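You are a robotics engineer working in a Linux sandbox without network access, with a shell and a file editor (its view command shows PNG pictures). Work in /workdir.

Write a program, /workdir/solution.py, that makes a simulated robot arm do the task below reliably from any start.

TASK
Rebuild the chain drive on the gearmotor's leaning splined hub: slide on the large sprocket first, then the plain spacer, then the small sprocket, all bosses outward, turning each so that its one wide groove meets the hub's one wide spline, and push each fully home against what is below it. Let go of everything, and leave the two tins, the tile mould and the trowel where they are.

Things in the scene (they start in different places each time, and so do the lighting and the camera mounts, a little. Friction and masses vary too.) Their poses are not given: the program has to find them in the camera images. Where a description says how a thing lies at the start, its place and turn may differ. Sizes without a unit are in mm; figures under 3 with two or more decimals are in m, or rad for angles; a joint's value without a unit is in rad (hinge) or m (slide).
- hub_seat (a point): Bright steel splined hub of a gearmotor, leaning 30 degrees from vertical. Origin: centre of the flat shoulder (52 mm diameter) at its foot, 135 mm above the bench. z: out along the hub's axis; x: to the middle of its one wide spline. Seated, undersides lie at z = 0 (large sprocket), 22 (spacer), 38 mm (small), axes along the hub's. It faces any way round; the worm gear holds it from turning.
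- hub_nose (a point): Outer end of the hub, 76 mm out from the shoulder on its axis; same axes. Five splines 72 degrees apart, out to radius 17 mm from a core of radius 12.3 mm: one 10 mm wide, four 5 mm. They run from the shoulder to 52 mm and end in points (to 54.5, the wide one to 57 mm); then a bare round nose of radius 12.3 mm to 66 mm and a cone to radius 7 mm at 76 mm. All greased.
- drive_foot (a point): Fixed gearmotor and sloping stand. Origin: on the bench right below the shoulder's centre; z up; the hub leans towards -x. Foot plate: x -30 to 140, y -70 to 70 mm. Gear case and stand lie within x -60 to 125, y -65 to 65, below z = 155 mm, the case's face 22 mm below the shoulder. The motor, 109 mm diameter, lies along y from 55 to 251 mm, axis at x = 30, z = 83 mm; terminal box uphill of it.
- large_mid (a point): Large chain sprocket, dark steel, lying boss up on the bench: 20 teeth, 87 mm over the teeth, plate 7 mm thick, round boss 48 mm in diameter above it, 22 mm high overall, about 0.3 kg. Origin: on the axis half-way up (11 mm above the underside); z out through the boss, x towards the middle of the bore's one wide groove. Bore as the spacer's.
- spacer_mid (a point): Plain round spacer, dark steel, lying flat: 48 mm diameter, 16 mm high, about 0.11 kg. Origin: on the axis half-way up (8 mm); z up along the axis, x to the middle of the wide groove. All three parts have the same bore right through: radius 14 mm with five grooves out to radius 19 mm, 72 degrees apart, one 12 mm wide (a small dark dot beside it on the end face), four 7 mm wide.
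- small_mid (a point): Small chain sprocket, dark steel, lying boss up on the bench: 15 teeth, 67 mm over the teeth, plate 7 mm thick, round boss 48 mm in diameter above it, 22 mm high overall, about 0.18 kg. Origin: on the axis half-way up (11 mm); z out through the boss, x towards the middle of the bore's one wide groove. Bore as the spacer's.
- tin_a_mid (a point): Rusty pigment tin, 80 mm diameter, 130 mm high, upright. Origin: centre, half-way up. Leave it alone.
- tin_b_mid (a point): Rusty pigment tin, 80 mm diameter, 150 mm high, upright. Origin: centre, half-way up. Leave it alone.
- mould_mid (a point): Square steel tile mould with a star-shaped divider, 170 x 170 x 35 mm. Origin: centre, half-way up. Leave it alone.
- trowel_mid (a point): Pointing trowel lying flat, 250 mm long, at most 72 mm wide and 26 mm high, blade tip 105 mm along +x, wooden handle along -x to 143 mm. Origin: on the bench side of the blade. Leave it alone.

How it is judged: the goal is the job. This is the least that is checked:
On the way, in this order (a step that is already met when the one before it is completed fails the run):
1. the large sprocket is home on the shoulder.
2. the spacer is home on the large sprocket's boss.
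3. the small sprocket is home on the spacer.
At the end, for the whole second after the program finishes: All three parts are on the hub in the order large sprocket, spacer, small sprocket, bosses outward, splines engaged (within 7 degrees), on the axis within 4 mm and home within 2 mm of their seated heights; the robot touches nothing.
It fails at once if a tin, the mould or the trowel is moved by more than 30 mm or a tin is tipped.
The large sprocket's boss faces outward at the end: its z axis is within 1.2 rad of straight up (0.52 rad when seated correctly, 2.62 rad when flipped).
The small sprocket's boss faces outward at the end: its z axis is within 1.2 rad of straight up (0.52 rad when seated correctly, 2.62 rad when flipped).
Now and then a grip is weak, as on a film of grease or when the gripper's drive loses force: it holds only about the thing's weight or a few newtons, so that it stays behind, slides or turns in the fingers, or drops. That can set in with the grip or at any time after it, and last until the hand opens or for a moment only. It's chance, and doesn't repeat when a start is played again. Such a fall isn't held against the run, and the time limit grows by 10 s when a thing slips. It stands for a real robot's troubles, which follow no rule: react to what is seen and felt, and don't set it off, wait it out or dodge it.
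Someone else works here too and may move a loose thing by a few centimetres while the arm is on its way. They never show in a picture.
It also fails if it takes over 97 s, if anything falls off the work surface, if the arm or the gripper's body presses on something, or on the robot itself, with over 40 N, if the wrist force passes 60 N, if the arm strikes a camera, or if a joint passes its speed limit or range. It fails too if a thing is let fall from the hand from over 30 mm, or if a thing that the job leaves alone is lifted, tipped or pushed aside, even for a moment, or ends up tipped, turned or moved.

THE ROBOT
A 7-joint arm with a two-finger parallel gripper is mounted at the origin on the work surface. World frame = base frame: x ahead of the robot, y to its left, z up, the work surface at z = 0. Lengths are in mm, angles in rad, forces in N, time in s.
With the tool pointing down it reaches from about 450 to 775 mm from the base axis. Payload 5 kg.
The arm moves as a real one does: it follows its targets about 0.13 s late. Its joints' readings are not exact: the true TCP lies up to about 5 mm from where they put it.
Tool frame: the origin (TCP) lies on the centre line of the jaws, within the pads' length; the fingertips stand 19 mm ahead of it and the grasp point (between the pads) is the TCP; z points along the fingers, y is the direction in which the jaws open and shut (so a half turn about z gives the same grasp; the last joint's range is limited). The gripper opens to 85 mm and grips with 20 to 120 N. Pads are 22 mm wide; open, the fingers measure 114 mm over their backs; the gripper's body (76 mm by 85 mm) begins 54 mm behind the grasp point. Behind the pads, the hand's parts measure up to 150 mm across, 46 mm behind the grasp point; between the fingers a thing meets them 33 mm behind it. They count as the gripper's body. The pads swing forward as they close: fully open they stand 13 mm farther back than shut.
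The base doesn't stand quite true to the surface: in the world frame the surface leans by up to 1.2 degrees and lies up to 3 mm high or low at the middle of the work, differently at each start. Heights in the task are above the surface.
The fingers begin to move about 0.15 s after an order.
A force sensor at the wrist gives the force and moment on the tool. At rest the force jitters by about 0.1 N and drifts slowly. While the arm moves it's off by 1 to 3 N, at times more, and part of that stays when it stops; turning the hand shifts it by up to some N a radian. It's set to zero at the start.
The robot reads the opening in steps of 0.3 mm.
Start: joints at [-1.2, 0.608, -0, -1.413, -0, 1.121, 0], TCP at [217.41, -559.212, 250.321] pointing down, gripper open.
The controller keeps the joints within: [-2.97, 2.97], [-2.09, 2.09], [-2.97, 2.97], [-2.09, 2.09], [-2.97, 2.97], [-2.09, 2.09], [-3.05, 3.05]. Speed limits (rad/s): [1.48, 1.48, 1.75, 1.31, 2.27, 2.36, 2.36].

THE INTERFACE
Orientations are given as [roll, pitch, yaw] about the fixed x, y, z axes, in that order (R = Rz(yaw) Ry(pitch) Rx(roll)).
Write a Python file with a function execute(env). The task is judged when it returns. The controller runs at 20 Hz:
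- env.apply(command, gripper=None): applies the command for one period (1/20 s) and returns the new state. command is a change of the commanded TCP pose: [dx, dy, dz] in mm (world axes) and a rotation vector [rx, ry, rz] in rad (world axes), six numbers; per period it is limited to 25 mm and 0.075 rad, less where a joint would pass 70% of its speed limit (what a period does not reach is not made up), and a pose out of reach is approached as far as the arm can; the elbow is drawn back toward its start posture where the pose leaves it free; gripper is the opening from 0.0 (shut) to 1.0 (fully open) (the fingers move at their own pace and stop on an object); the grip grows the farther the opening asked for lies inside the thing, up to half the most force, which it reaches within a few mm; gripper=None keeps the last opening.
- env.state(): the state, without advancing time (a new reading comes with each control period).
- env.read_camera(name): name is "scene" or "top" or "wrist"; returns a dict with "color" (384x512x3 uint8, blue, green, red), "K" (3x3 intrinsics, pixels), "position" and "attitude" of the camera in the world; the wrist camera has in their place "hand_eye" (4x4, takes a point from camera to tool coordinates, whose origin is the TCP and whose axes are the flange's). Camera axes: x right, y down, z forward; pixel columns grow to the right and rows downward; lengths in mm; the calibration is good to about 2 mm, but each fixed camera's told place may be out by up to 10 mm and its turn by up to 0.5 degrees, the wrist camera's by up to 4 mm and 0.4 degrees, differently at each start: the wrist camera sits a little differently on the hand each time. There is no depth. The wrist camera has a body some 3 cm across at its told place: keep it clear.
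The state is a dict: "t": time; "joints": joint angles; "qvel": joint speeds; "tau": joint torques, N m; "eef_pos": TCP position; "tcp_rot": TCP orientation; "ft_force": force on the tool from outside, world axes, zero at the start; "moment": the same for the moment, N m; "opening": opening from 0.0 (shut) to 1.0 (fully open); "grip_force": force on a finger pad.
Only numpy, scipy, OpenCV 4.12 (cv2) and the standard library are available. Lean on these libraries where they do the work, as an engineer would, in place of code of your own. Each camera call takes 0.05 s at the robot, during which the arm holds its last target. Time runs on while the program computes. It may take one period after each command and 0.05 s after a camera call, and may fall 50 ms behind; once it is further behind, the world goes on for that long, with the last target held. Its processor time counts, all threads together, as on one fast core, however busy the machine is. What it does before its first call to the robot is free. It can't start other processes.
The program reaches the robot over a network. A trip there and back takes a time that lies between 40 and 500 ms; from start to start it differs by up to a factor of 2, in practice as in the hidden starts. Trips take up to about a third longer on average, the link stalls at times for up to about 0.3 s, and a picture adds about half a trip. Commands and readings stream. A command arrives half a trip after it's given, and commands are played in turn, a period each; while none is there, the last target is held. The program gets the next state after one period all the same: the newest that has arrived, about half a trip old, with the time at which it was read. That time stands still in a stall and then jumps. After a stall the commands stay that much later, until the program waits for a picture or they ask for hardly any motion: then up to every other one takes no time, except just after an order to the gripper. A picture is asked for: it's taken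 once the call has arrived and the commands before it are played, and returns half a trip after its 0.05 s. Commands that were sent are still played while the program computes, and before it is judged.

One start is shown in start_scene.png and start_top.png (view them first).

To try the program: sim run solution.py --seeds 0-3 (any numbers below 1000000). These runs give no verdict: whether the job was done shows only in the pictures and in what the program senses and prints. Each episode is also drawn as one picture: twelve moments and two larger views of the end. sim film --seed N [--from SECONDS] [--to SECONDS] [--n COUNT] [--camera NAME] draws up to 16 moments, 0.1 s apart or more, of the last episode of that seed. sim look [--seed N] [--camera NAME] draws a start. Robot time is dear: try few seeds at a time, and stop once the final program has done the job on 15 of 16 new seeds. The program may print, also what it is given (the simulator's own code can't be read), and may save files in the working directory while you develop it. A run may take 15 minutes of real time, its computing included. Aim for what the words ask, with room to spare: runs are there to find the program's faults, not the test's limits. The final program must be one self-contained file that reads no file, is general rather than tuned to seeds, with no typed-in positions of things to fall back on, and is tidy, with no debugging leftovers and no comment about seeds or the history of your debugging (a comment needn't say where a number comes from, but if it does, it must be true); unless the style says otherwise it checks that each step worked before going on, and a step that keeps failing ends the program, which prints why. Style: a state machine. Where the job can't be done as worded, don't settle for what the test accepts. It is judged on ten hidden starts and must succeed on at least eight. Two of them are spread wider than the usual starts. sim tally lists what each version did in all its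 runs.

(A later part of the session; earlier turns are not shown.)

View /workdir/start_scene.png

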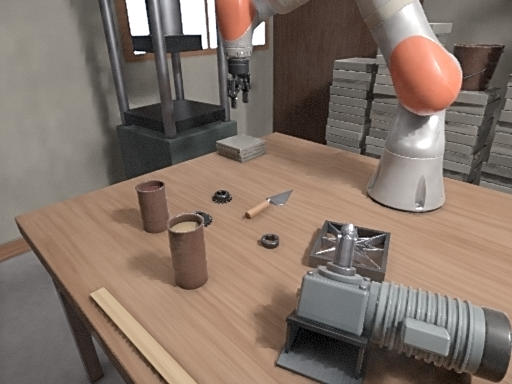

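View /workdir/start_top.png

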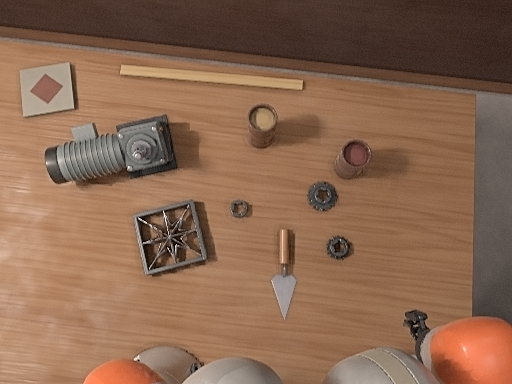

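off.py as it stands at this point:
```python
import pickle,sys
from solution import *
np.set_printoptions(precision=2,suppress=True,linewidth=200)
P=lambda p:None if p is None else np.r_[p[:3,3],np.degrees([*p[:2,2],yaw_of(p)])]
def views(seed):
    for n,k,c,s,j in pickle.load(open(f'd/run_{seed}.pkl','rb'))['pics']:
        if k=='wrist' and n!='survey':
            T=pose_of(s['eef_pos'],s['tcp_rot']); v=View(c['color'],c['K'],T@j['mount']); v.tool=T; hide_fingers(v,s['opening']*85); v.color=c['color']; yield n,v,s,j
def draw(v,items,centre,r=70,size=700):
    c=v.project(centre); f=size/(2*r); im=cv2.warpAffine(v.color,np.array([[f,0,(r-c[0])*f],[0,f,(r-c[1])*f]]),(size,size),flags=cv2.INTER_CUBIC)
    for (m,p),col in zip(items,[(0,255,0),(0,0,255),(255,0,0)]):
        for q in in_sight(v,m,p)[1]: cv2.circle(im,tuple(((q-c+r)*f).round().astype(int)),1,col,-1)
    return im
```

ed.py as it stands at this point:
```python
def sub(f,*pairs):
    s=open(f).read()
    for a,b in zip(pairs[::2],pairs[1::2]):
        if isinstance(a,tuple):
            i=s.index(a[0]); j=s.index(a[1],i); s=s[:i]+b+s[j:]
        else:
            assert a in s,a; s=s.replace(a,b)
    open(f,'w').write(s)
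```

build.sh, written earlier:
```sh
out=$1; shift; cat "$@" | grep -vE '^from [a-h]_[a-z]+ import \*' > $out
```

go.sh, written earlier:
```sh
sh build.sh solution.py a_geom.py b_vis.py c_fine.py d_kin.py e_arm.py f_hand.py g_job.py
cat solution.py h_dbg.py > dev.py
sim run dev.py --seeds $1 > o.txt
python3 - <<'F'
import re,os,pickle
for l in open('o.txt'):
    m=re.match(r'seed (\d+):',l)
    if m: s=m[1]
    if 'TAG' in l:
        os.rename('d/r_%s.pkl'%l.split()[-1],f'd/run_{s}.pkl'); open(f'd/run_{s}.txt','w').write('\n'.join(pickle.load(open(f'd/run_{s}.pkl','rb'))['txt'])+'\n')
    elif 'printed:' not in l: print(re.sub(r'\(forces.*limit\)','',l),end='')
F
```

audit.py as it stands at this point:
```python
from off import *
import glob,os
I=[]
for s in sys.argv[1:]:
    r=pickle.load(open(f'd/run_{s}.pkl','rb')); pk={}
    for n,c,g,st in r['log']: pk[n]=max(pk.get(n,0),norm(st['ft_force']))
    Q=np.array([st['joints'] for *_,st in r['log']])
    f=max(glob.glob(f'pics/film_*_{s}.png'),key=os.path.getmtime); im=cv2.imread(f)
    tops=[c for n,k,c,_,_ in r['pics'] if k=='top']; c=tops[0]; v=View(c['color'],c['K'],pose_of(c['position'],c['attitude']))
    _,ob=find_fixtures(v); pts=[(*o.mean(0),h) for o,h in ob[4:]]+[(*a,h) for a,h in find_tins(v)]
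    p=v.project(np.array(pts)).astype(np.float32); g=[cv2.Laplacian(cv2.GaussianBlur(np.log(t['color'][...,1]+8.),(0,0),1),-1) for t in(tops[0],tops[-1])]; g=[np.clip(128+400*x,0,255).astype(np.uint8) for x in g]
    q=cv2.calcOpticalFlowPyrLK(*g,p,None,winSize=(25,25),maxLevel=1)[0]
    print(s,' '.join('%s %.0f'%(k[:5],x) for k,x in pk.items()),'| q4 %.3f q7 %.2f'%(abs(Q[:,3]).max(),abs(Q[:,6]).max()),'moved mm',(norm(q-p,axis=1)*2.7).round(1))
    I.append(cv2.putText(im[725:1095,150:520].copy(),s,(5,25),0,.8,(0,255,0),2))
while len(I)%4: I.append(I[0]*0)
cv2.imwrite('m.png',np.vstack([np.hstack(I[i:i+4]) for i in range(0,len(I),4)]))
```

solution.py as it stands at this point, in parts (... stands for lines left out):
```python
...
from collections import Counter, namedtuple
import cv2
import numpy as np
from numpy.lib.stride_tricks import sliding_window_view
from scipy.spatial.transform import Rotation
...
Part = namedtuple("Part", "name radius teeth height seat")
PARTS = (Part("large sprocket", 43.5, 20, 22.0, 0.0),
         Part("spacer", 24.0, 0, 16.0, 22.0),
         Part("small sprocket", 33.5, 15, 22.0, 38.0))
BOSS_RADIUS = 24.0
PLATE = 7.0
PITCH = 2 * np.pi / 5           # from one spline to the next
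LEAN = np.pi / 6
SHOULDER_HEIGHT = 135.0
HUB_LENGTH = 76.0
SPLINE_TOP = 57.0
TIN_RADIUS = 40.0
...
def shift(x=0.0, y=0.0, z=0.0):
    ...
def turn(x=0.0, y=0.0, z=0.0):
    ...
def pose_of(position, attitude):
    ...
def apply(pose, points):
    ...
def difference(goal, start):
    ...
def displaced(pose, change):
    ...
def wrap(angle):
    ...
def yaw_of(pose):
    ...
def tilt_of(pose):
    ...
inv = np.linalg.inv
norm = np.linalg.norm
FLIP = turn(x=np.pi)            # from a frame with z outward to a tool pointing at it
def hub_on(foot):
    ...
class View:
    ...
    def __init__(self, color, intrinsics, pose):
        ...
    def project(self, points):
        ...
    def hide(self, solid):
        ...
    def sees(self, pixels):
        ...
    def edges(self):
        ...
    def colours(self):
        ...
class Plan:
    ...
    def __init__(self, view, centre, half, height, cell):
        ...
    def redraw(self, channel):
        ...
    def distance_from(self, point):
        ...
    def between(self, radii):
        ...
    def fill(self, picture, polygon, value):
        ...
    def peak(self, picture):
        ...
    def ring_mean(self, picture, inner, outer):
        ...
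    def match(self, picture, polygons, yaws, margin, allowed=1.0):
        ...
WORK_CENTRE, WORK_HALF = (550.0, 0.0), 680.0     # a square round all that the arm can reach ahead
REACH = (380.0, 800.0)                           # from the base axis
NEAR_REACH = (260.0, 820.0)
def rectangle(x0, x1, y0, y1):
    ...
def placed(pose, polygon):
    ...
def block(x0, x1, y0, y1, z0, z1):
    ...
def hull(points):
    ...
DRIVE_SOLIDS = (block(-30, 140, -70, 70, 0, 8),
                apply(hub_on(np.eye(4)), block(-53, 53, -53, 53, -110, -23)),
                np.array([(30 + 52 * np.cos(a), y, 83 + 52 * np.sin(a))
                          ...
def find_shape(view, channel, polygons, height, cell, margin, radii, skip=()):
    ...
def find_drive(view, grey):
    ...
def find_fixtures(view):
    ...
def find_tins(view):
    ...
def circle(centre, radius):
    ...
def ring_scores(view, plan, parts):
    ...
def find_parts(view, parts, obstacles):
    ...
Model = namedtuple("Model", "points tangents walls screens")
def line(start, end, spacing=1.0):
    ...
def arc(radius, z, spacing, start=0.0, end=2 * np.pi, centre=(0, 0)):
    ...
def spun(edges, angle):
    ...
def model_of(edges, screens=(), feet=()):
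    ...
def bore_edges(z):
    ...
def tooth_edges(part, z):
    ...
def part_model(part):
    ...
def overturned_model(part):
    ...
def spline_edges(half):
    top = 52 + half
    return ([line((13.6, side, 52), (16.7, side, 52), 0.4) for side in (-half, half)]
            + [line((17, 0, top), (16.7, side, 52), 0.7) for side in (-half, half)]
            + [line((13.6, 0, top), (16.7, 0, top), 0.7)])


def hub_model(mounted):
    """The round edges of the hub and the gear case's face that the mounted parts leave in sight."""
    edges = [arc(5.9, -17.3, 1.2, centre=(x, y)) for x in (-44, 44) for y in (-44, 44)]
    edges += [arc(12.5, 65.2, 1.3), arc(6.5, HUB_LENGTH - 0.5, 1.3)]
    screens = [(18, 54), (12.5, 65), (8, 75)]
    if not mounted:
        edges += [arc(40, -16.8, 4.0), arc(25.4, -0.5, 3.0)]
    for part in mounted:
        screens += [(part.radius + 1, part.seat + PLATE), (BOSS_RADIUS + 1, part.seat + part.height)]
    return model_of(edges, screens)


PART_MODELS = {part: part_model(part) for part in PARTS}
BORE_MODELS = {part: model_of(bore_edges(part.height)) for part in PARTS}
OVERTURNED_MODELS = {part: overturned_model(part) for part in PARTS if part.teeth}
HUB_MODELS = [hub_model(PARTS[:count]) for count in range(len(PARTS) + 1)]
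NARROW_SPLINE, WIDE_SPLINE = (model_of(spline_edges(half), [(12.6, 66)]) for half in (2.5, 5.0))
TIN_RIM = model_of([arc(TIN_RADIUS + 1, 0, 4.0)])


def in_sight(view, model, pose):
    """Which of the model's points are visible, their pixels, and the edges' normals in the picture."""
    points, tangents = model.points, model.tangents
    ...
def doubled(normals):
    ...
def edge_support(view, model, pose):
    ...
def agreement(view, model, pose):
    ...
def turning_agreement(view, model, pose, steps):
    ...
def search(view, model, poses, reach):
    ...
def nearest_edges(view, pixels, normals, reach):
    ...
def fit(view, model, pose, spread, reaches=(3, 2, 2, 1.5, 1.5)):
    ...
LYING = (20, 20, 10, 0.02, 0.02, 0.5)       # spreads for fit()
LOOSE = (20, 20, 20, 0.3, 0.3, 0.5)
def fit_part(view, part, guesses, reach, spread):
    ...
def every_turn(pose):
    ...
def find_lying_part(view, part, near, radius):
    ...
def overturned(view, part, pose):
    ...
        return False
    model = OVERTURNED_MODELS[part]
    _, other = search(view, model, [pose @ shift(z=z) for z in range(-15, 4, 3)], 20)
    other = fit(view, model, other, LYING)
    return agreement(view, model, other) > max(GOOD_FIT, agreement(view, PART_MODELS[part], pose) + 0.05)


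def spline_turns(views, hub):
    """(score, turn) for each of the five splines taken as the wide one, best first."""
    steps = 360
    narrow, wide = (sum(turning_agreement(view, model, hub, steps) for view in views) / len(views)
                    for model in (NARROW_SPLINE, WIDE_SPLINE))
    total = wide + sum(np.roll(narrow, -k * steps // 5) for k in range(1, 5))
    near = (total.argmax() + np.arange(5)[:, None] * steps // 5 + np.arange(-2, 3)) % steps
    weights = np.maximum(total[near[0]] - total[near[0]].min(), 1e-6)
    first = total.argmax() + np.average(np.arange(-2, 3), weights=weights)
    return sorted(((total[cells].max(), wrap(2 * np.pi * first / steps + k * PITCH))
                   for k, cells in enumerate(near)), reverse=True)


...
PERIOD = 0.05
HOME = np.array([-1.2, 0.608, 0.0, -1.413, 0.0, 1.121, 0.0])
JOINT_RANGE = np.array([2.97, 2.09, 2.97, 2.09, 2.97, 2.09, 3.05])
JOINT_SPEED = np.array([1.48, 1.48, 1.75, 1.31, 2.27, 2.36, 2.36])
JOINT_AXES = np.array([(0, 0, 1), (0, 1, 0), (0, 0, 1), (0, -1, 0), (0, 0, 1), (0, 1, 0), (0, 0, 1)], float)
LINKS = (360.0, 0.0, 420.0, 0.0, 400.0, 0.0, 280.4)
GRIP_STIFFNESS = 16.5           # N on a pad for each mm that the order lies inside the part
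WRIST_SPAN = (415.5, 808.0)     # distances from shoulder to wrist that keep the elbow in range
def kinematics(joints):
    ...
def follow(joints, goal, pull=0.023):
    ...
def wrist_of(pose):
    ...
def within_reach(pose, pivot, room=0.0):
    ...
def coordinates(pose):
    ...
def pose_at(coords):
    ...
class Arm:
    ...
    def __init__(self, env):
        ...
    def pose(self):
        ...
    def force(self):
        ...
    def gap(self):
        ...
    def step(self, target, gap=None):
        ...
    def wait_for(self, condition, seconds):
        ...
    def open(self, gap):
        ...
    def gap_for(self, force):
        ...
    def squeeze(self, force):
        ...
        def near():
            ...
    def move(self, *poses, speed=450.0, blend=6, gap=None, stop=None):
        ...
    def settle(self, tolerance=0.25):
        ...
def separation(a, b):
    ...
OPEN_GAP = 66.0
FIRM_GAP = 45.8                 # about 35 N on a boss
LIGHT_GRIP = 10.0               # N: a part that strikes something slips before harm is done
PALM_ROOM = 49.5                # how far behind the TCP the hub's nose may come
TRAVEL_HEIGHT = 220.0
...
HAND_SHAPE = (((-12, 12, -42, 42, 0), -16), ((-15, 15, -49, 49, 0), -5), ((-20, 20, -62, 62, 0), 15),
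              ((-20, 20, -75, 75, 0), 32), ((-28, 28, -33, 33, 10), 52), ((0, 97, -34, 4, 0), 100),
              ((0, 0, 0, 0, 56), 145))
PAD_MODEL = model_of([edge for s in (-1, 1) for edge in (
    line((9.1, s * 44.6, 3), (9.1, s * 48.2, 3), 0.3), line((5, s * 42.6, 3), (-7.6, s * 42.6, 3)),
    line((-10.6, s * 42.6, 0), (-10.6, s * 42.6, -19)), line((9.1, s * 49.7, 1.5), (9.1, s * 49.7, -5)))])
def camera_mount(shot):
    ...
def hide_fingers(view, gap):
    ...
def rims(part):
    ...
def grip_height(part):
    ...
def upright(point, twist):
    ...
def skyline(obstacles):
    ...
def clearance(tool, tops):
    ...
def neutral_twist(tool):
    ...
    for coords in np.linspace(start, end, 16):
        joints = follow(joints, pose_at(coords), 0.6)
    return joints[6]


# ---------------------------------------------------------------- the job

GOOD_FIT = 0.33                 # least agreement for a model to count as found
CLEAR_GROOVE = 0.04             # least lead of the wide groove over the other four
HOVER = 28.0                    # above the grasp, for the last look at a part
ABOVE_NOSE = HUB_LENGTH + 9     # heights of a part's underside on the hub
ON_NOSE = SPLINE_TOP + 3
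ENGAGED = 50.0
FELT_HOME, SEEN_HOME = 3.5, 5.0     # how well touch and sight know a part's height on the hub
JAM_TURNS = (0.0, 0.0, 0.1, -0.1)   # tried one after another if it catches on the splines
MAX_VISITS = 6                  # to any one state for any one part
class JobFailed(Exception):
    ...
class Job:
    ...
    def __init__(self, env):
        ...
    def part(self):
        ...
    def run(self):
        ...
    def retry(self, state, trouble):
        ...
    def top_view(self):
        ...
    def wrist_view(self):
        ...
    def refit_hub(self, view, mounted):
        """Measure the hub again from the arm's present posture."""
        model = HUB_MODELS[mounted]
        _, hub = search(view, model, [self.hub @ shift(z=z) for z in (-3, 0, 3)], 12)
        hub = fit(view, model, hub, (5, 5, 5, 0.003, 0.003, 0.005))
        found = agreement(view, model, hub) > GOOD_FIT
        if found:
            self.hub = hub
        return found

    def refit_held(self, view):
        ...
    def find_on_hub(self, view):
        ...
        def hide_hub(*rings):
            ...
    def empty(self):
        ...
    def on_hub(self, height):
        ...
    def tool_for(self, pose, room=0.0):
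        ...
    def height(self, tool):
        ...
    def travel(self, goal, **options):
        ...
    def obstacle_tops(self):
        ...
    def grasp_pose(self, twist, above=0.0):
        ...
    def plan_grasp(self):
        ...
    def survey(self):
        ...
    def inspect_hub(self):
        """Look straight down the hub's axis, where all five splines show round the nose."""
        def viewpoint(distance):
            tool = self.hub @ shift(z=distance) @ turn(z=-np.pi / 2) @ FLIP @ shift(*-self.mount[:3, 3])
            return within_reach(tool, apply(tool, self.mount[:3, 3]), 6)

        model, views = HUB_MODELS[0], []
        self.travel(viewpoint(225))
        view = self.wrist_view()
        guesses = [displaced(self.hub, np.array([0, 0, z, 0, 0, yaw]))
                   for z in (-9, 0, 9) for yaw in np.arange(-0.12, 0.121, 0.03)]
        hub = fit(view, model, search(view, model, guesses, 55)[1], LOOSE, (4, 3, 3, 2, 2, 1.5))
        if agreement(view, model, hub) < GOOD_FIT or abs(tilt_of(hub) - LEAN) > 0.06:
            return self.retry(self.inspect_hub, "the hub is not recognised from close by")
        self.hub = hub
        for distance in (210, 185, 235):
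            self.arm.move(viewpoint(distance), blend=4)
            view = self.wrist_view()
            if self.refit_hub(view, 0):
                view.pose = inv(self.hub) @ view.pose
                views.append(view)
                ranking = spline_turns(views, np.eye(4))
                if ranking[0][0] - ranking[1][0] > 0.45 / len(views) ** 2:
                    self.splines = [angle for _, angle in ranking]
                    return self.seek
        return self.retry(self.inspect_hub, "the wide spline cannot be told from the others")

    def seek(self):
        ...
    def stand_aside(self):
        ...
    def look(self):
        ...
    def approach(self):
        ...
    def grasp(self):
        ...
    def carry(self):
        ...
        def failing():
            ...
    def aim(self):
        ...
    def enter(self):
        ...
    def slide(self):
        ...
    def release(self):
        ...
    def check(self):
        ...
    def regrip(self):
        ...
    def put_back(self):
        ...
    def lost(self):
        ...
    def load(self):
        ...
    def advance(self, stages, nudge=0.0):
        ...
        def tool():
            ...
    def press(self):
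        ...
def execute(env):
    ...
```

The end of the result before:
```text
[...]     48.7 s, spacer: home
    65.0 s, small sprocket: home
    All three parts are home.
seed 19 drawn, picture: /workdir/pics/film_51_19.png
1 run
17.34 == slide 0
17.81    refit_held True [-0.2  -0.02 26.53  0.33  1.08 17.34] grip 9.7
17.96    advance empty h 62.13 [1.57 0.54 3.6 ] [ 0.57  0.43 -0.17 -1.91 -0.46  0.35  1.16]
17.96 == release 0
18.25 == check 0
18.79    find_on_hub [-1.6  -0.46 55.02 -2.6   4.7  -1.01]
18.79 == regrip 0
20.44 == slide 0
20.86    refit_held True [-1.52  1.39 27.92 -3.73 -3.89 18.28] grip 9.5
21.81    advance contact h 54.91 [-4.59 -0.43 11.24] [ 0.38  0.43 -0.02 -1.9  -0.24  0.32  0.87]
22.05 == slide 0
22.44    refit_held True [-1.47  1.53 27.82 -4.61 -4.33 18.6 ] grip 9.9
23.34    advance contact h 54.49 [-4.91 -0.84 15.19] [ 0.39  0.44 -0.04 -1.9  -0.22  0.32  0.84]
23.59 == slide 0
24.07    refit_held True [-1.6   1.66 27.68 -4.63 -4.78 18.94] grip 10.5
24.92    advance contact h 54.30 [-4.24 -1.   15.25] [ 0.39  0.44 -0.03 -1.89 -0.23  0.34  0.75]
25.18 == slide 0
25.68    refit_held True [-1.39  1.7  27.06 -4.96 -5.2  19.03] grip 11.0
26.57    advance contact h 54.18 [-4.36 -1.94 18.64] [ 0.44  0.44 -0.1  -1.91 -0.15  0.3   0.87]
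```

```bash
cd /workdir; echo "[]" > inj.txt; md5sum solution.py; sim run solution.py --seeds 1000-1007 | sed 's/(forces.*limit)//' | grep -v "printed:"
```

```text
69de0cd630ddff4fb5ecbe5126bde76a  solution.py
seed 1000: ran (58.56 s, 1.75 s of it while the program computed)
  peaks : {'wrist_N': 24.24, 'joint_speed': 0.59}; upsets: ['large was moved 30 mm at 1.9 s']
    11.8 s, large sprocket: slipped out of the fingers
    27.1 s, large sprocket: home
    43.4 s, spacer: home
    57.1 s, small sprocket: home
    All three parts are home.
seed 1001: ran (55.3 s, 1.69 s of it while the program computed)
  peaks : {'wrist_N': 23.55, 'joint_speed': 0.58}; upsets: ['spacer was moved 31 mm at 23.2 s']
    21.9 s, large sprocket: home
    36.4 s, spacer: home
    53.9 s, small sprocket: home
    All three parts are home.
seed 1002: ran (54.69 s, 1.58 s of it while the program computed)
  peaks : {'wrist_N': 27.63, 'joint_speed': 0.59}
    21.2 s, large sprocket: home
    37.7 s, spacer: home
    53.3 s, small sprocket: home
    All three parts are home.
seed 1003: ran (59.98 s, 1.63 s of it while the program computed)
  peaks : {'wrist_N': 23.11, 'joint_speed': 0.58}; upsets: ['large was moved 34 mm at 2.1 s']
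    21.5 s, large sprocket: home
    40.3 s, spacer: home
    58.5 s, small sprocket: home
    All three parts are home.
seed 1004: ran (56.99 s, 1.42 s of it while the program computed)
  peaks : {'wrist_N': 24.92, 'joint_speed': 0.58}; upsets: ['large was moved 32 mm at 6.4 s']
    21.6 s, large sprocket: home
    40.1 s, spacer: home
    55.6 s, small sprocket: home
    All three parts are home.
seed 1005: ran (59.14 s, 1.57 s of it while the program computed)
  peaks : {'wrist_N': 22.27, 'joint_speed': 0.6}
    22.1 s, large sprocket: home
    43.0 s, spacer: home
    57.7 s, small sprocket: home
    All three parts are home.
seed 1006: ran (57.88 s, 1.47 s of it while the program computed)
  peaks : {'wrist_N': 25.98, 'joint_speed': 0.6}; upsets: ['large was moved 27 mm at 7.6 s']
    22.0 s, large sprocket: home
    41.5 s, spacer: home
    56.5 s, small sprocket: home
    All three parts are home.
seed 1007: ran (62.78 s, 1.64 s of it while the program computed)
  peaks : {'wrist_N': 26.98, 'joint_speed': 0.6}; upsets: ['large was moved 19 mm at 2.2 s']
    23.4 s, large sprocket: home
    40.7 s, spacer: home
    47.2 s, small sprocket: slipped out of the fingers
    61.4 s, small sprocket: home
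    All three parts are home.
seed 1000 drawn, picture: /workdir/pics/film_59_1000.png
seed 1001 drawn, picture: /workdir/pics/film_59_1001.png
seed 1002 drawn, picture: /workdir/pics/film_59_1002.png
seed 1003 drawn, picture: /workdir/pics/film_59_1003.png
seed 1004 drawn, picture: /workdir/pics/film_59_1004.png
seed 1005 drawn, picture: /workdir/pics/film_59_1005.png
seed 1006 drawn, picture: /workdir/pics/film_59_1006.png
seed 1007 drawn, picture: /workdir/pics/film_59_1007.png
8 run
```

```bash
cd /workdir; sim run solution.py --seeds 1008-1015 | sed 's/(forces.*limit)//' | grep -vE "printed:|drawn"; python3 - <<'E'
import cv2,glob,numpy as np
I=[]
for s in range(1000,1016):
    im=cv2.imread(glob.glob(f'pics/film_*_{s}.png')[0])
    t=np.hstack([cv2.resize(im[745:1075,170:500],(250,250)),np.vstack([im[85:210,50:300],im[535:660,950:1200]])])
    I.append(cv2.putText(t,str(s),(5,22),0,.7,(0,255,0),2))
cv2.imwrite('m.png',np.vstack([np.hstack(I[i:i+4]) for i in range(0,16,4)]))
E
```

View /workdir/m.png

```text
seed 1008: ran (59.3 s, 1.46 s of it while the program computed)
  peaks : {'wrist_N': 27.08, 'joint_speed': 0.58}; upsets: ['large was moved 19 mm at 2.0 s']
    22.2 s, large sprocket: home
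    39.7 s, spacer: home
    57.9 s, small sprocket: home
    All three parts are home.
seed 1009: ran (57.48 s, 1.63 s of it while the program computed)
  peaks : {'wrist_N': 22.5, 'joint_speed': 0.58}; upsets: ['large was moved 32 mm at 7.3 s']
    22.4 s, large sprocket: home
    40.4 s, spacer: home
    56.0 s, small sprocket: home
    All three parts are home.
seed 1010: ran (56.77 s, 1.44 s of it while the program computed)
  peaks : {'wrist_N': 26.72, 'joint_speed': 0.59}
    21.0 s, large sprocket: home
    38.3 s, spacer: home
    55.4 s, small sprocket: home
    All three parts are home.
seed 1011: ran (10.52 s, 1.09 s of it while the program computed)
  peaks : {'wrist_N': 3.24, 'joint_speed': 0.59}
    4.2 s, large sprocket: the hub is not recognised from close by
    5.2 s, large sprocket: the hub is not recognised from close by
    6.2 s, large sprocket: the hub is not recognised from close by
    7.1 s, large sprocket: the hub is not recognised from close by
    8.2 s, large sprocket: the hub is not recognised from close by
    9.1 s, large sprocket: the hub is not recognised from close by
    Stopped: 'inspect_hub' keeps failing for the large sprocket: the hub is not recognised from close by
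seed 1012: ran (57.54 s, 1.53 s of it while the program computed)
  peaks : {'wrist_N': 22.83, 'joint_speed': 0.58}
    23.0 s, large sprocket: home
    40.4 s, spacer: home
    56.1 s, small sprocket: home
    All three parts are home.
seed 1013: ran (56.9 s, 1.37 s of it while the program computed)
  peaks : {'wrist_N': 22.49, 'joint_speed': 0.58}; upsets: ['large was moved 30 mm at 6.6 s']
    21.4 s, large sprocket: home
    38.7 s, spacer: home
    55.5 s, small sprocket: home
    All three parts are home.
seed 1014: ran (55.41 s, 1.5 s of it while the program computed)
  peaks : {'wrist_N': 26.76, 'joint_speed': 0.59}
    21.5 s, large sprocket: home
    37.1 s, spacer: home
    54.0 s, small sprocket: home
    All three parts are home.
seed 1015: ran (42.78 s, 1.26 s of it while the program computed)
  peaks : {'wrist_N': 13.49, 'joint_speed': 0.59}; upsets: ['large was moved 29 mm at 14.8 s']
    6.8 s, large sprocket: the wide spline cannot be told from the others
    9.7 s, large sprocket: the wide spline cannot be told from the others
    23.3 s, large sprocket: it struck the hub's nose
    26.9 s, large sprocket: it struck the hub's nose
    30.6 s, large sprocket: it struck the hub's nose
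    34.1 s, large sprocket: it struck the hub's nose
    37.7 s, large sprocket: it struck the hub's nose
    41.2 s, large sprocket: it struck the hub's nose
    Stopped: 'carry' keeps failing for the large sprocket: it struck the hub's nose
8 run
```

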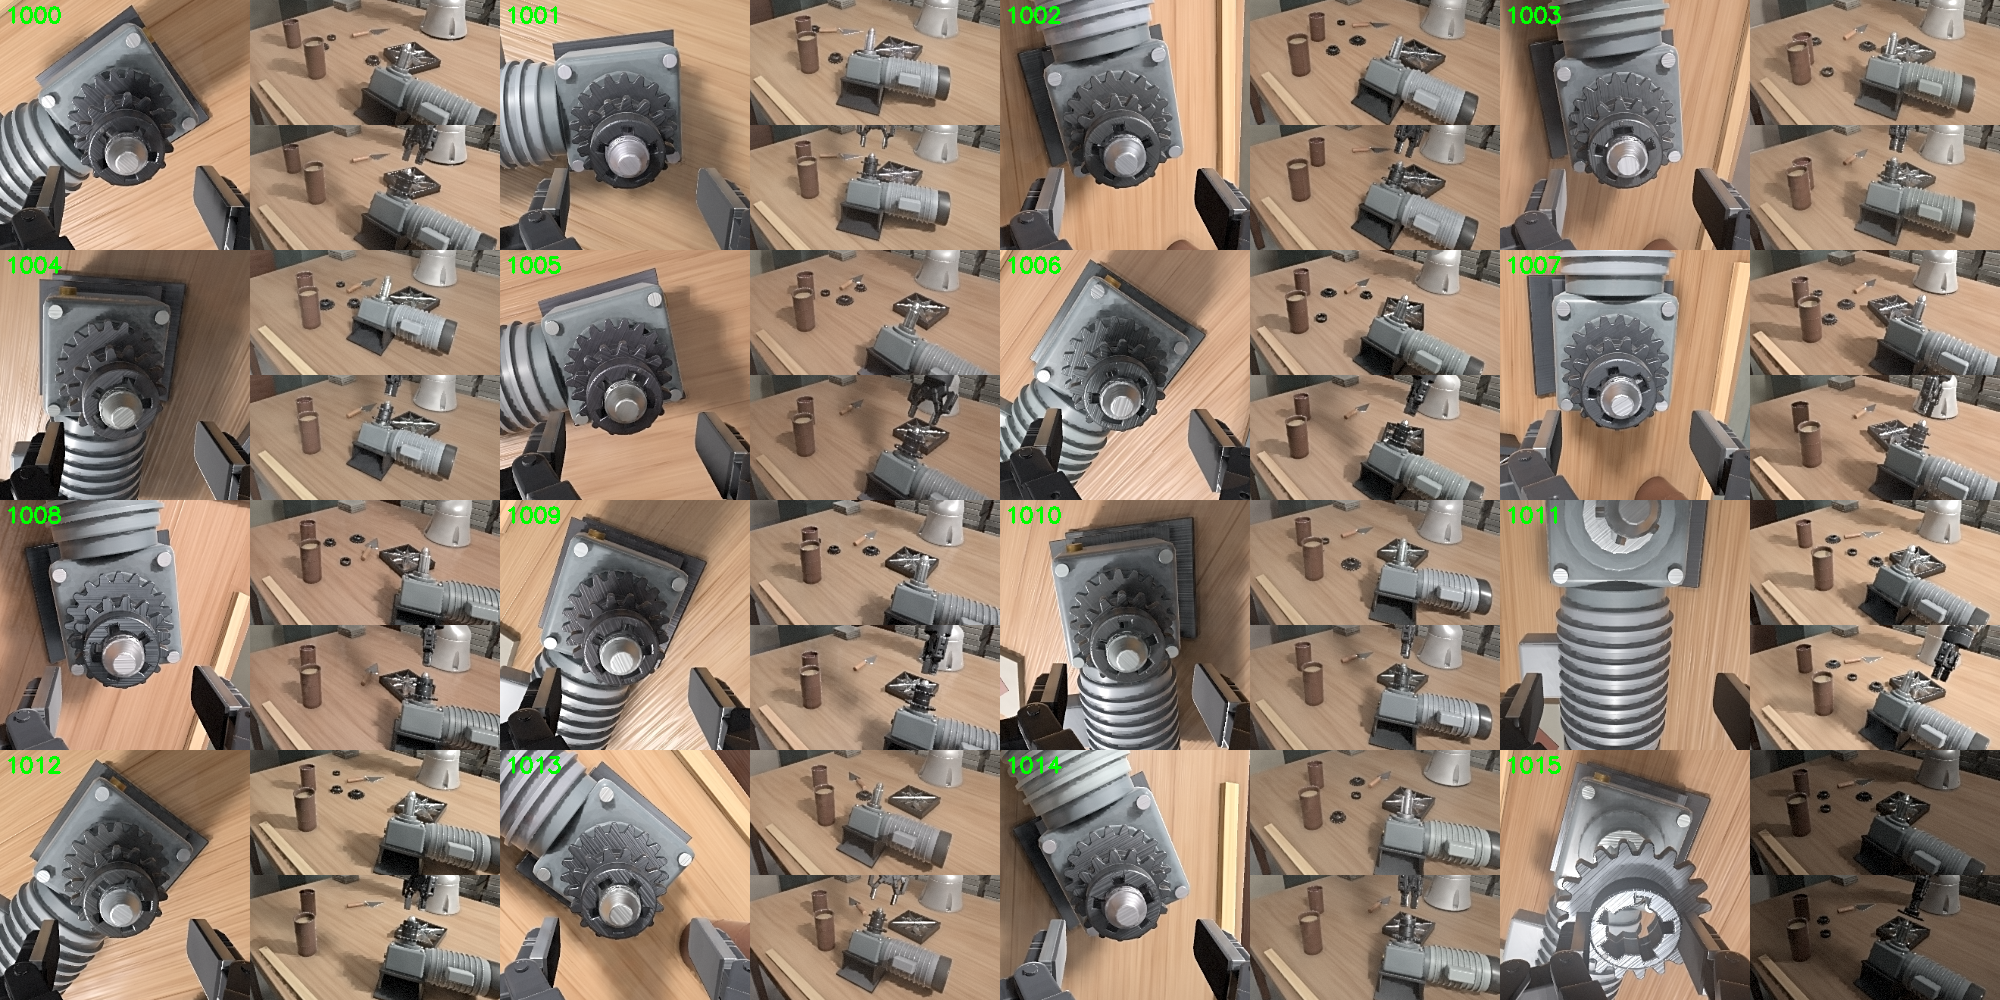

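```bash
cd /workdir; sh go.sh 1011 | head -3; sh go.sh 1015 | head -8; head -42 d/run_1015.txt
cat > t8.py <<'E'
from off import *
I=[]; m=HUB_MODELS[0]
for seed in (1011,1015):
    V=[x for x in views(seed) if x[0]=='inspect_hub']; n,v,s,j=V[0]
    g=[displaced(j['hub'],np.array([0,0,z,0,0,y])) for z in(-9,0,9) for y in np.arange(-.12,.121,.03)]
    sc,h0=search(v,m,g,55); h=fit(v,m,h0,LOOSE,(4,3,3,2,2,1.5)); F=inv(hub_on(np.eye(4)))
    print(P(j['hub']@F),sc,P(h0@F),P(h@F),agreement(v,m,h)); I.append(draw(v,[(m,h),(m,h0)],h[:3,3],100,660))
n,v,s,j=V[-1]; I.append(draw(v,[(m,j['hub'])],j['hub'][:3,3],100,660))
cv2.imwrite('m.png',np.hstack(I))
E
python3 t8.py
```

View /workdir/m.png

```text
seed 1011: ran (10.33 s, 1.01 s of it while the program computed)
  peaks : {'wrist_N': 3.24, 'joint_speed': 0.59}
    4.2 s, large sprocket: the hub is not recognised from close by
seed 1015: ran (79.86 s, 4.23 s of it while the program computed)
  peaks : {'wrist_N': 24.26, 'joint_speed': 0.6}; upsets: ['large was moved 29 mm at 8.1 s']
    16.0 s, large sprocket: it struck the hub's nose
    19.5 s, large sprocket: it struck the hub's nose
    23.2 s, large sprocket: it struck the hub's nose
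    28.8 s, large sprocket: it caught on the ends of the splines
    30.9 s, large sprocket: it caught on the ends of the splines
    32.4 s, large sprocket: it caught on the ends of the splines
0.00 == survey 0
0.81 == inspect_hub 0
5.30    refit_hub True [ 0.05 -0.1  -0.96  0.03 -0.08 -0.02] 0.48
5.30    spline_turns [ 0.44 -3.09  0.34 -1.84]
5.97    refit_hub True [-0.01  0.29  0.46 -0.01  0.08  0.03] 0.43
5.97    spline_turns [ 0.44  2.45  0.32 -0.06]
5.97 == seek 0
6.33 == look 0
8.63    fit_part [ 413.96 -153.73    1.34   -0.74   -0.8    81.19] sc 0.49 lead 0.15
8.63 == approach 0
8.69    plan_grasp [-0.7  76.38] [-13.54  11.27]
9.40 == grasp 0
9.93    fit_part [ 415.13 -153.99    3.69   -1.6    -0.64   80.74] sc 0.66 lead 0.23
11.17 == carry 0
12.83 == aim 0
13.43    fit_part [499.97 123.57 195.96 -22.57   3.1  138.17] sc 0.55 lead 0.17
13.43    refit_held True [  -0.01   -0.27   27.06    0.28    1.12 -141.26] grip 30.7
13.43    refit_hub True [ 1.29 -1.07 -0.74  0.02 -0.07  0.04] 0.52
13.98 == enter 0
15.48    advance contact h 64.19 [-4.54 -9.24  0.15] [ 0.37  0.38 -0.04 -1.98 -0.59  0.35  0.88]
15.97 == carry 0
16.42 == aim 0
16.92    fit_part [501.47 122.06 196.6  -22.45   2.62 138.41] sc 0.55 lead 0.17
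16.92    refit_held True [  -0.02   -0.25   27.04    0.38    1.07 -141.28] grip 30.9
16.96    refit_hub True [-0.33 -0.07  0.23 -0.06 -0.12  0.02] 0.52
17.40 == enter 0
18.97    advance contact h 63.66 [-2.06 -8.99  1.46] [ 0.44  0.38 -0.13 -1.98 -0.5   0.32  0.8 ]
19.46 == carry 0
19.90 == aim 0
20.54    fit_part [500.99 121.88 196.68 -22.36   2.3  138.43] sc 0.56 lead 0.16
20.54    refit_held True [  -0.06   -0.32   27.1     0.32    1.27 -141.2 ] grip 30.9
20.59    refit_hub True [-0.07  0.09 -0.25  0.02 -0.03 -0.02] 0.52
21.03 == enter 0
22.68    advance contact h 63.84 [-3.13 -8.46  1.03] [ 0.49  0.39 -0.18 -1.98 -0.45  0.32  0.75]
23.17 == carry 0
23.64 == aim 0
24.27    fit_part [501.05 121.82 196.5  -22.3    2.4  138.44] sc 0.55 lead 0.18
24.27    refit_held True [  -0.06   -0.36   27.05    0.44    1.3  -141.16] grip 31.0
24.27    refit_hub True [ 0.04 -0.06  0.15 -0.02 -0.13  0.01] 0.53
24.75 == enter 0
26.37    advance arrived h 62.67 [-2.19 -7.25  0.94] [ 0.51  0.39 -0.21 -1.98 -0.42  0.31  0.73]
27.21 == slide 0
[615.8 129.8   0.   -0.    0.    0. ] 0.22527119517326355 [587.51 125.85  -7.25  -0.     0.    -1.72] [585.8  125.88  -7.97   0.45   0.12  -0.74] 0.11528481993397073
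[597.8 143.8   0.   -0.    0.    0. ] 0.34481021761894226 [599.28 134.19   9.86  -0.     0.     0.  ] [599.3  130.71  10.18  -0.01   0.96  -0.71] 0.44523815747775447
```

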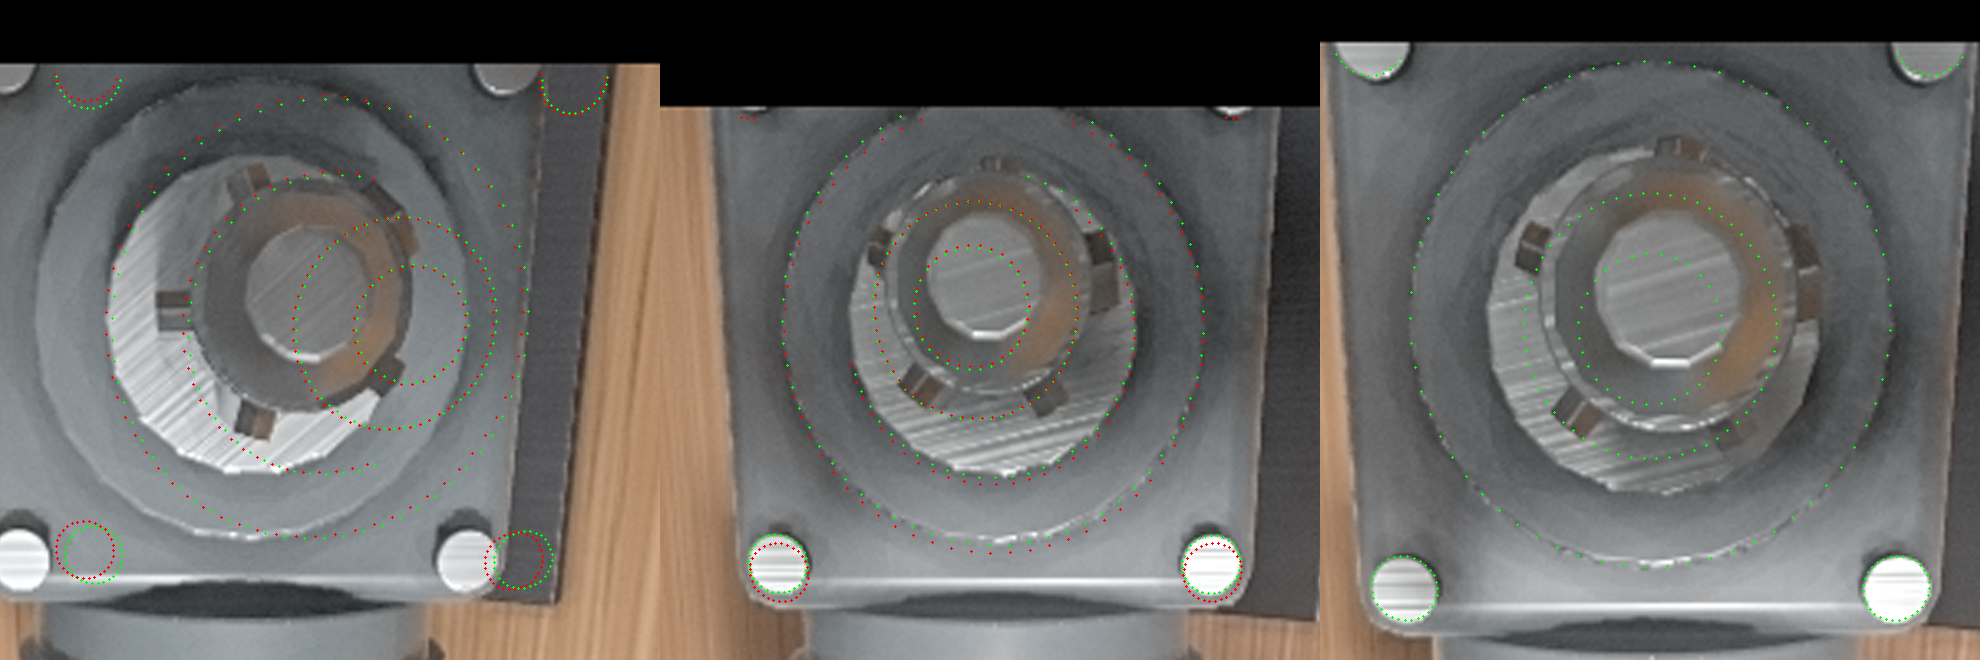

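```bash
cd /workdir; python3 - <<'E'
from ed import sub
sub('b_vis.py',
('def hub_model','    for part in mounted'),'''BOLT_EDGES = [arc(5.9, -17.3, 1.2, centre=(x, y)) for x in (-44, 44) for y in (-44, 44)]
CAP_EDGE, SHOULDER_EDGE = arc(40, -16.8, 4.0), arc(25.4, -0.5, 3.0)
NOSE_EDGES = [arc(12.5, 65.2, 1.3), arc(6.5, HUB_LENGTH - 0.5, 1.3)]


def hub_model(mounted):
    """The round edges of the hub and the gear case's face that the mounted parts leave in sight."""
    edges = BOLT_EDGES + NOSE_EDGES + ([] if mounted else [CAP_EDGE, SHOULDER_EDGE])
    screens = [(18, 54), (12.5, 65), (8, 75)]
''',"NARROW_SPLINE, WIDE","FACE_MODEL, NOSE_MODEL = model_of(BOLT_EDGES + [CAP_EDGE]), model_of(NOSE_EDGES)\nNARROW_SPLINE, WIDE")
sub('g_job.py',("GOOD_FIT = 0.33","CLEAR_GROOVE ="),"")
sub('c_fine.py',"LYING =","GOOD_FIT = 0.33                             # least agreement for a model to count as found\nLYING =",
"def spline_turns",'''def find_bare_hub(view, guess):
    """Pose of the hub near a rough guess, or None: the case's face first, then the nose."""
    guesses = [displaced(guess, np.array([0, 0, 0, 0, 0, yaw])) @ shift(z=z)
               for z in (-14, -7, 0, 7, 14) for yaw in np.linspace(-0.14, 0.14, 9)]
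    _, face = search(view, FACE_MODEL, guesses, 55)
    face = fit(view, FACE_MODEL, face, (20, 20, 20, 0.005, 0.005, 0.1), (4, 3, 2, 2))
    _, nose = search(view, NOSE_MODEL, [face @ shift(z=z) for z in (-3, 0, 3)], 22)
    x, y, _ = apply(inv(face), nose[:3, 3]) / 85        # the nose stands about 85 mm out from the bolts
    hub = fit(view, HUB_MODELS[0], face @ shift(z=-17) @ turn(-y, x) @ shift(z=17), LOOSE)
    found = min(agreement(view, FACE_MODEL, hub), agreement(view, NOSE_MODEL, hub)) > 0.75 * GOOD_FIT
    return hub if found and abs(tilt_of(hub) - LEAN) < 0.06 else None


def spline_turns''')
sub('g_job.py',("        def viewpoint(distance)","    def seek"),'''        roll = (-1.57, -1.1, -2.0)[(self.visits["inspect_hub"] - 1) % 3]
        views = []
        for count, distance in enumerate((240, 210, 190, 235)):
            eye = self.hub @ shift(z=distance) @ turn(z=roll) @ FLIP
            tool = within_reach(eye @ turn(y=0.13) @ shift(*-self.mount[:3, 3]), eye[:3, 3], 6)
            (self.arm.move if count else self.travel)(tool)
            view = self.wrist_view()
            hub = find_bare_hub(view, self.hub)
            if hub is None:
                return self.retry(self.inspect_hub, "the hub is not recognised from close by")
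            self.hub, view.pose = hub, inv(hub) @ view.pose
            if count:
                views.append(view)
                ranking = spline_turns(views, np.eye(4))
                if ranking[0][0] > max(0.9, ranking[1][0] + 0.45 / len(views)):
                    self.splines = [angle for _, angle in ranking]
                    return self.seek
        return self.retry(self.inspect_hub, "the wide spline cannot be told from the others")

''',
"        hub = fit(view, model, hub, (5,","        _, hub = search(view, model, [hub], 3)\n        hub = fit(view, model, hub, (5,")
E
sh build.sh solution.py a_geom.py b_vis.py c_fine.py d_kin.py e_arm.py f_hand.py g_job.py
cat > t8.py <<'E'
from off import *
import time
F=inv(hub_on(np.eye(4))); rng=np.random.default_rng(0)
for seed in [*range(1,20),1011,1015]:
    n,v,s,j=next(views(seed)); t=time.time(); h=find_bare_hub(v,j['hub']); t=time.time()-t
    if h is None: print(seed,None); continue
    e=[]
    for k in range(10):
        f=h@F; g=find_bare_hub(v,hub_on(shift(*f[:2,3]+rng.uniform(-22,22,2))@turn(z=yaw_of(f)+rng.uniform(-.12,.12)))); e.append(99 if g is None else separation(g,h))
    sp=spline_turns([v],h)
    aims=[]
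    for n,w,s,jj in views(seed):
        if n=='aim' and seed<1000:
            J=Job.__new__(Job); J.hub=jj['hub']; J.refit_hub(w,jj['done']); aims.append(agreement(w,NOSE_MODEL,J.hub))
    print(seed,P(h@F)-P(j['hub']@F),'face %.2f nose %.2f spl %.2f %.2f worst %.1f t %.2f'%(agreement(v,FACE_MODEL,h),agreement(v,NOSE_MODEL,h),sp[0][0],sp[1][0],max(e),t),np.array(aims))
E
python3 t8.py
```

```text
1 [ 3.16 -7.63  2.49  0.55 -0.23  0.07] face 0.73 nose 0.58 spl 2.17 1.46 worst 6.0 t 0.19 [0.54 0.63 0.61]
2 [-14.52  -0.12   6.2   -0.09  -1.36   0.52] face 0.69 nose 0.47 spl 1.70 1.08 worst 1.4 t 0.18 [0.53 0.59 0.61]
3 [ 2.13  6.65  4.55 -1.73 -0.82  2.01] face 0.68 nose 0.45 spl 2.52 1.82 worst 99.0 t 0.13 [0.46 0.55 0.62]
4 [ 1.6   5.35  4.94  0.59 -0.21  1.97] face 0.70 nose 0.51 spl 2.43 1.67 worst 1.5 t 0.19 [0.39 0.63 0.62]
5 [-5.71  5.35  8.97 -0.12 -1.57  0.15] face 0.68 nose 0.59 spl 2.90 1.92 worst 1.2 t 0.19 [0.5  0.67 0.65]
6 [ 1.35  1.76  6.16  0.78 -0.67  0.51] face 0.78 nose 0.52 spl 2.25 1.71 worst 0.0 t 0.18 [0.49 0.59 0.6 ]
7 [-2.79  1.14 11.7  -0.5  -1.47 -1.45] face 0.70 nose 0.54 spl 2.51 1.92 worst 1.1 t 0.19 [0.44 0.59 0.58]
8 [-5.1   6.27  2.44  0.69 -0.36  1.51] face 0.74 nose 0.51 spl 2.25 1.71 worst 0.1 t 0.17 [0.41 0.41 0.61]
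9 [-9.73 -3.27  0.72  0.61  0.28  2.54] face 0.72 nose 0.55 spl 2.41 1.59 worst 0.7 t 0.18 [0.49 0.64 0.55]
10 [-2.94  0.42  5.24  0.55 -0.79  2.67] face 0.73 nose 0.54 spl 2.01 1.44 worst 0.1 t 0.11 [0.53 0.66 0.5 ]
11 [10.52  2.13 -1.   -0.15 -0.16  1.5 ] face 0.74 nose 0.55 spl 1.97 1.37 worst 0.0 t 0.20 [0.52 0.53 0.5 ]
12 [-4.49 -2.98  1.93 -1.18 -0.11  1.09] face 0.73 nose 0.50 spl 1.95 1.40 worst 2.4 t 0.15 [0.48 0.6  0.63]
13 [-16.61  -4.78   4.45   0.68  -0.58   0.84] face 0.75 nose 0.46 spl 2.16 1.65 worst 0.7 t 0.18 [0.46 0.7  0.61]
14 [  3.96 -12.66   4.59  -0.93   0.56  -0.23] face 0.67 nose 0.47 spl 2.05 1.42 worst 1.8 t 0.18 [0.5]
15 [-1.84 -2.98  6.9  -0.44 -1.56  3.57] face 0.73 nose 0.59 spl 1.41 0.94 worst 0.9 t 0.18 [0.37 0.69 0.63]
16 [ 0.14  9.5   4.09  0.15  0.42 -0.84] face 0.72 nose 0.54 spl 2.02 1.35 worst 1.2 t 0.17 [0.54 0.69 0.68]
17 [  5.25 -10.89   8.98  -0.31  -0.83  -0.22] face 0.66 nose 0.46 spl 2.46 1.96 worst 99.0 t 0.15 [0.52 0.61 0.6 ]
18 [-6.86 -1.42  7.31 -1.11 -0.79  0.09] face 0.70 nose 0.52 spl 2.10 1.60 worst 2.3 t 0.14 [0.47 0.62 0.61]
19 [-10.88  -7.96   8.45  -0.87  -1.07  -2.38] face 0.64 nose 0.49 spl 1.75 1.45 worst 4.8 t 0.15 [0.51 0.64 0.67]
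1011 [-21.42  -3.34   6.9    0.05  -0.82   0.27] face 0.77 nose 0.50 spl 2.15 1.52 worst 1.2 t 0.15 []
1015 [  0.58 -10.31  11.81  -0.55  -0.62   0.1 ] face 0.56 nose 0.54 spl 1.89 1.51 worst 99.0 t 0.19 []
```

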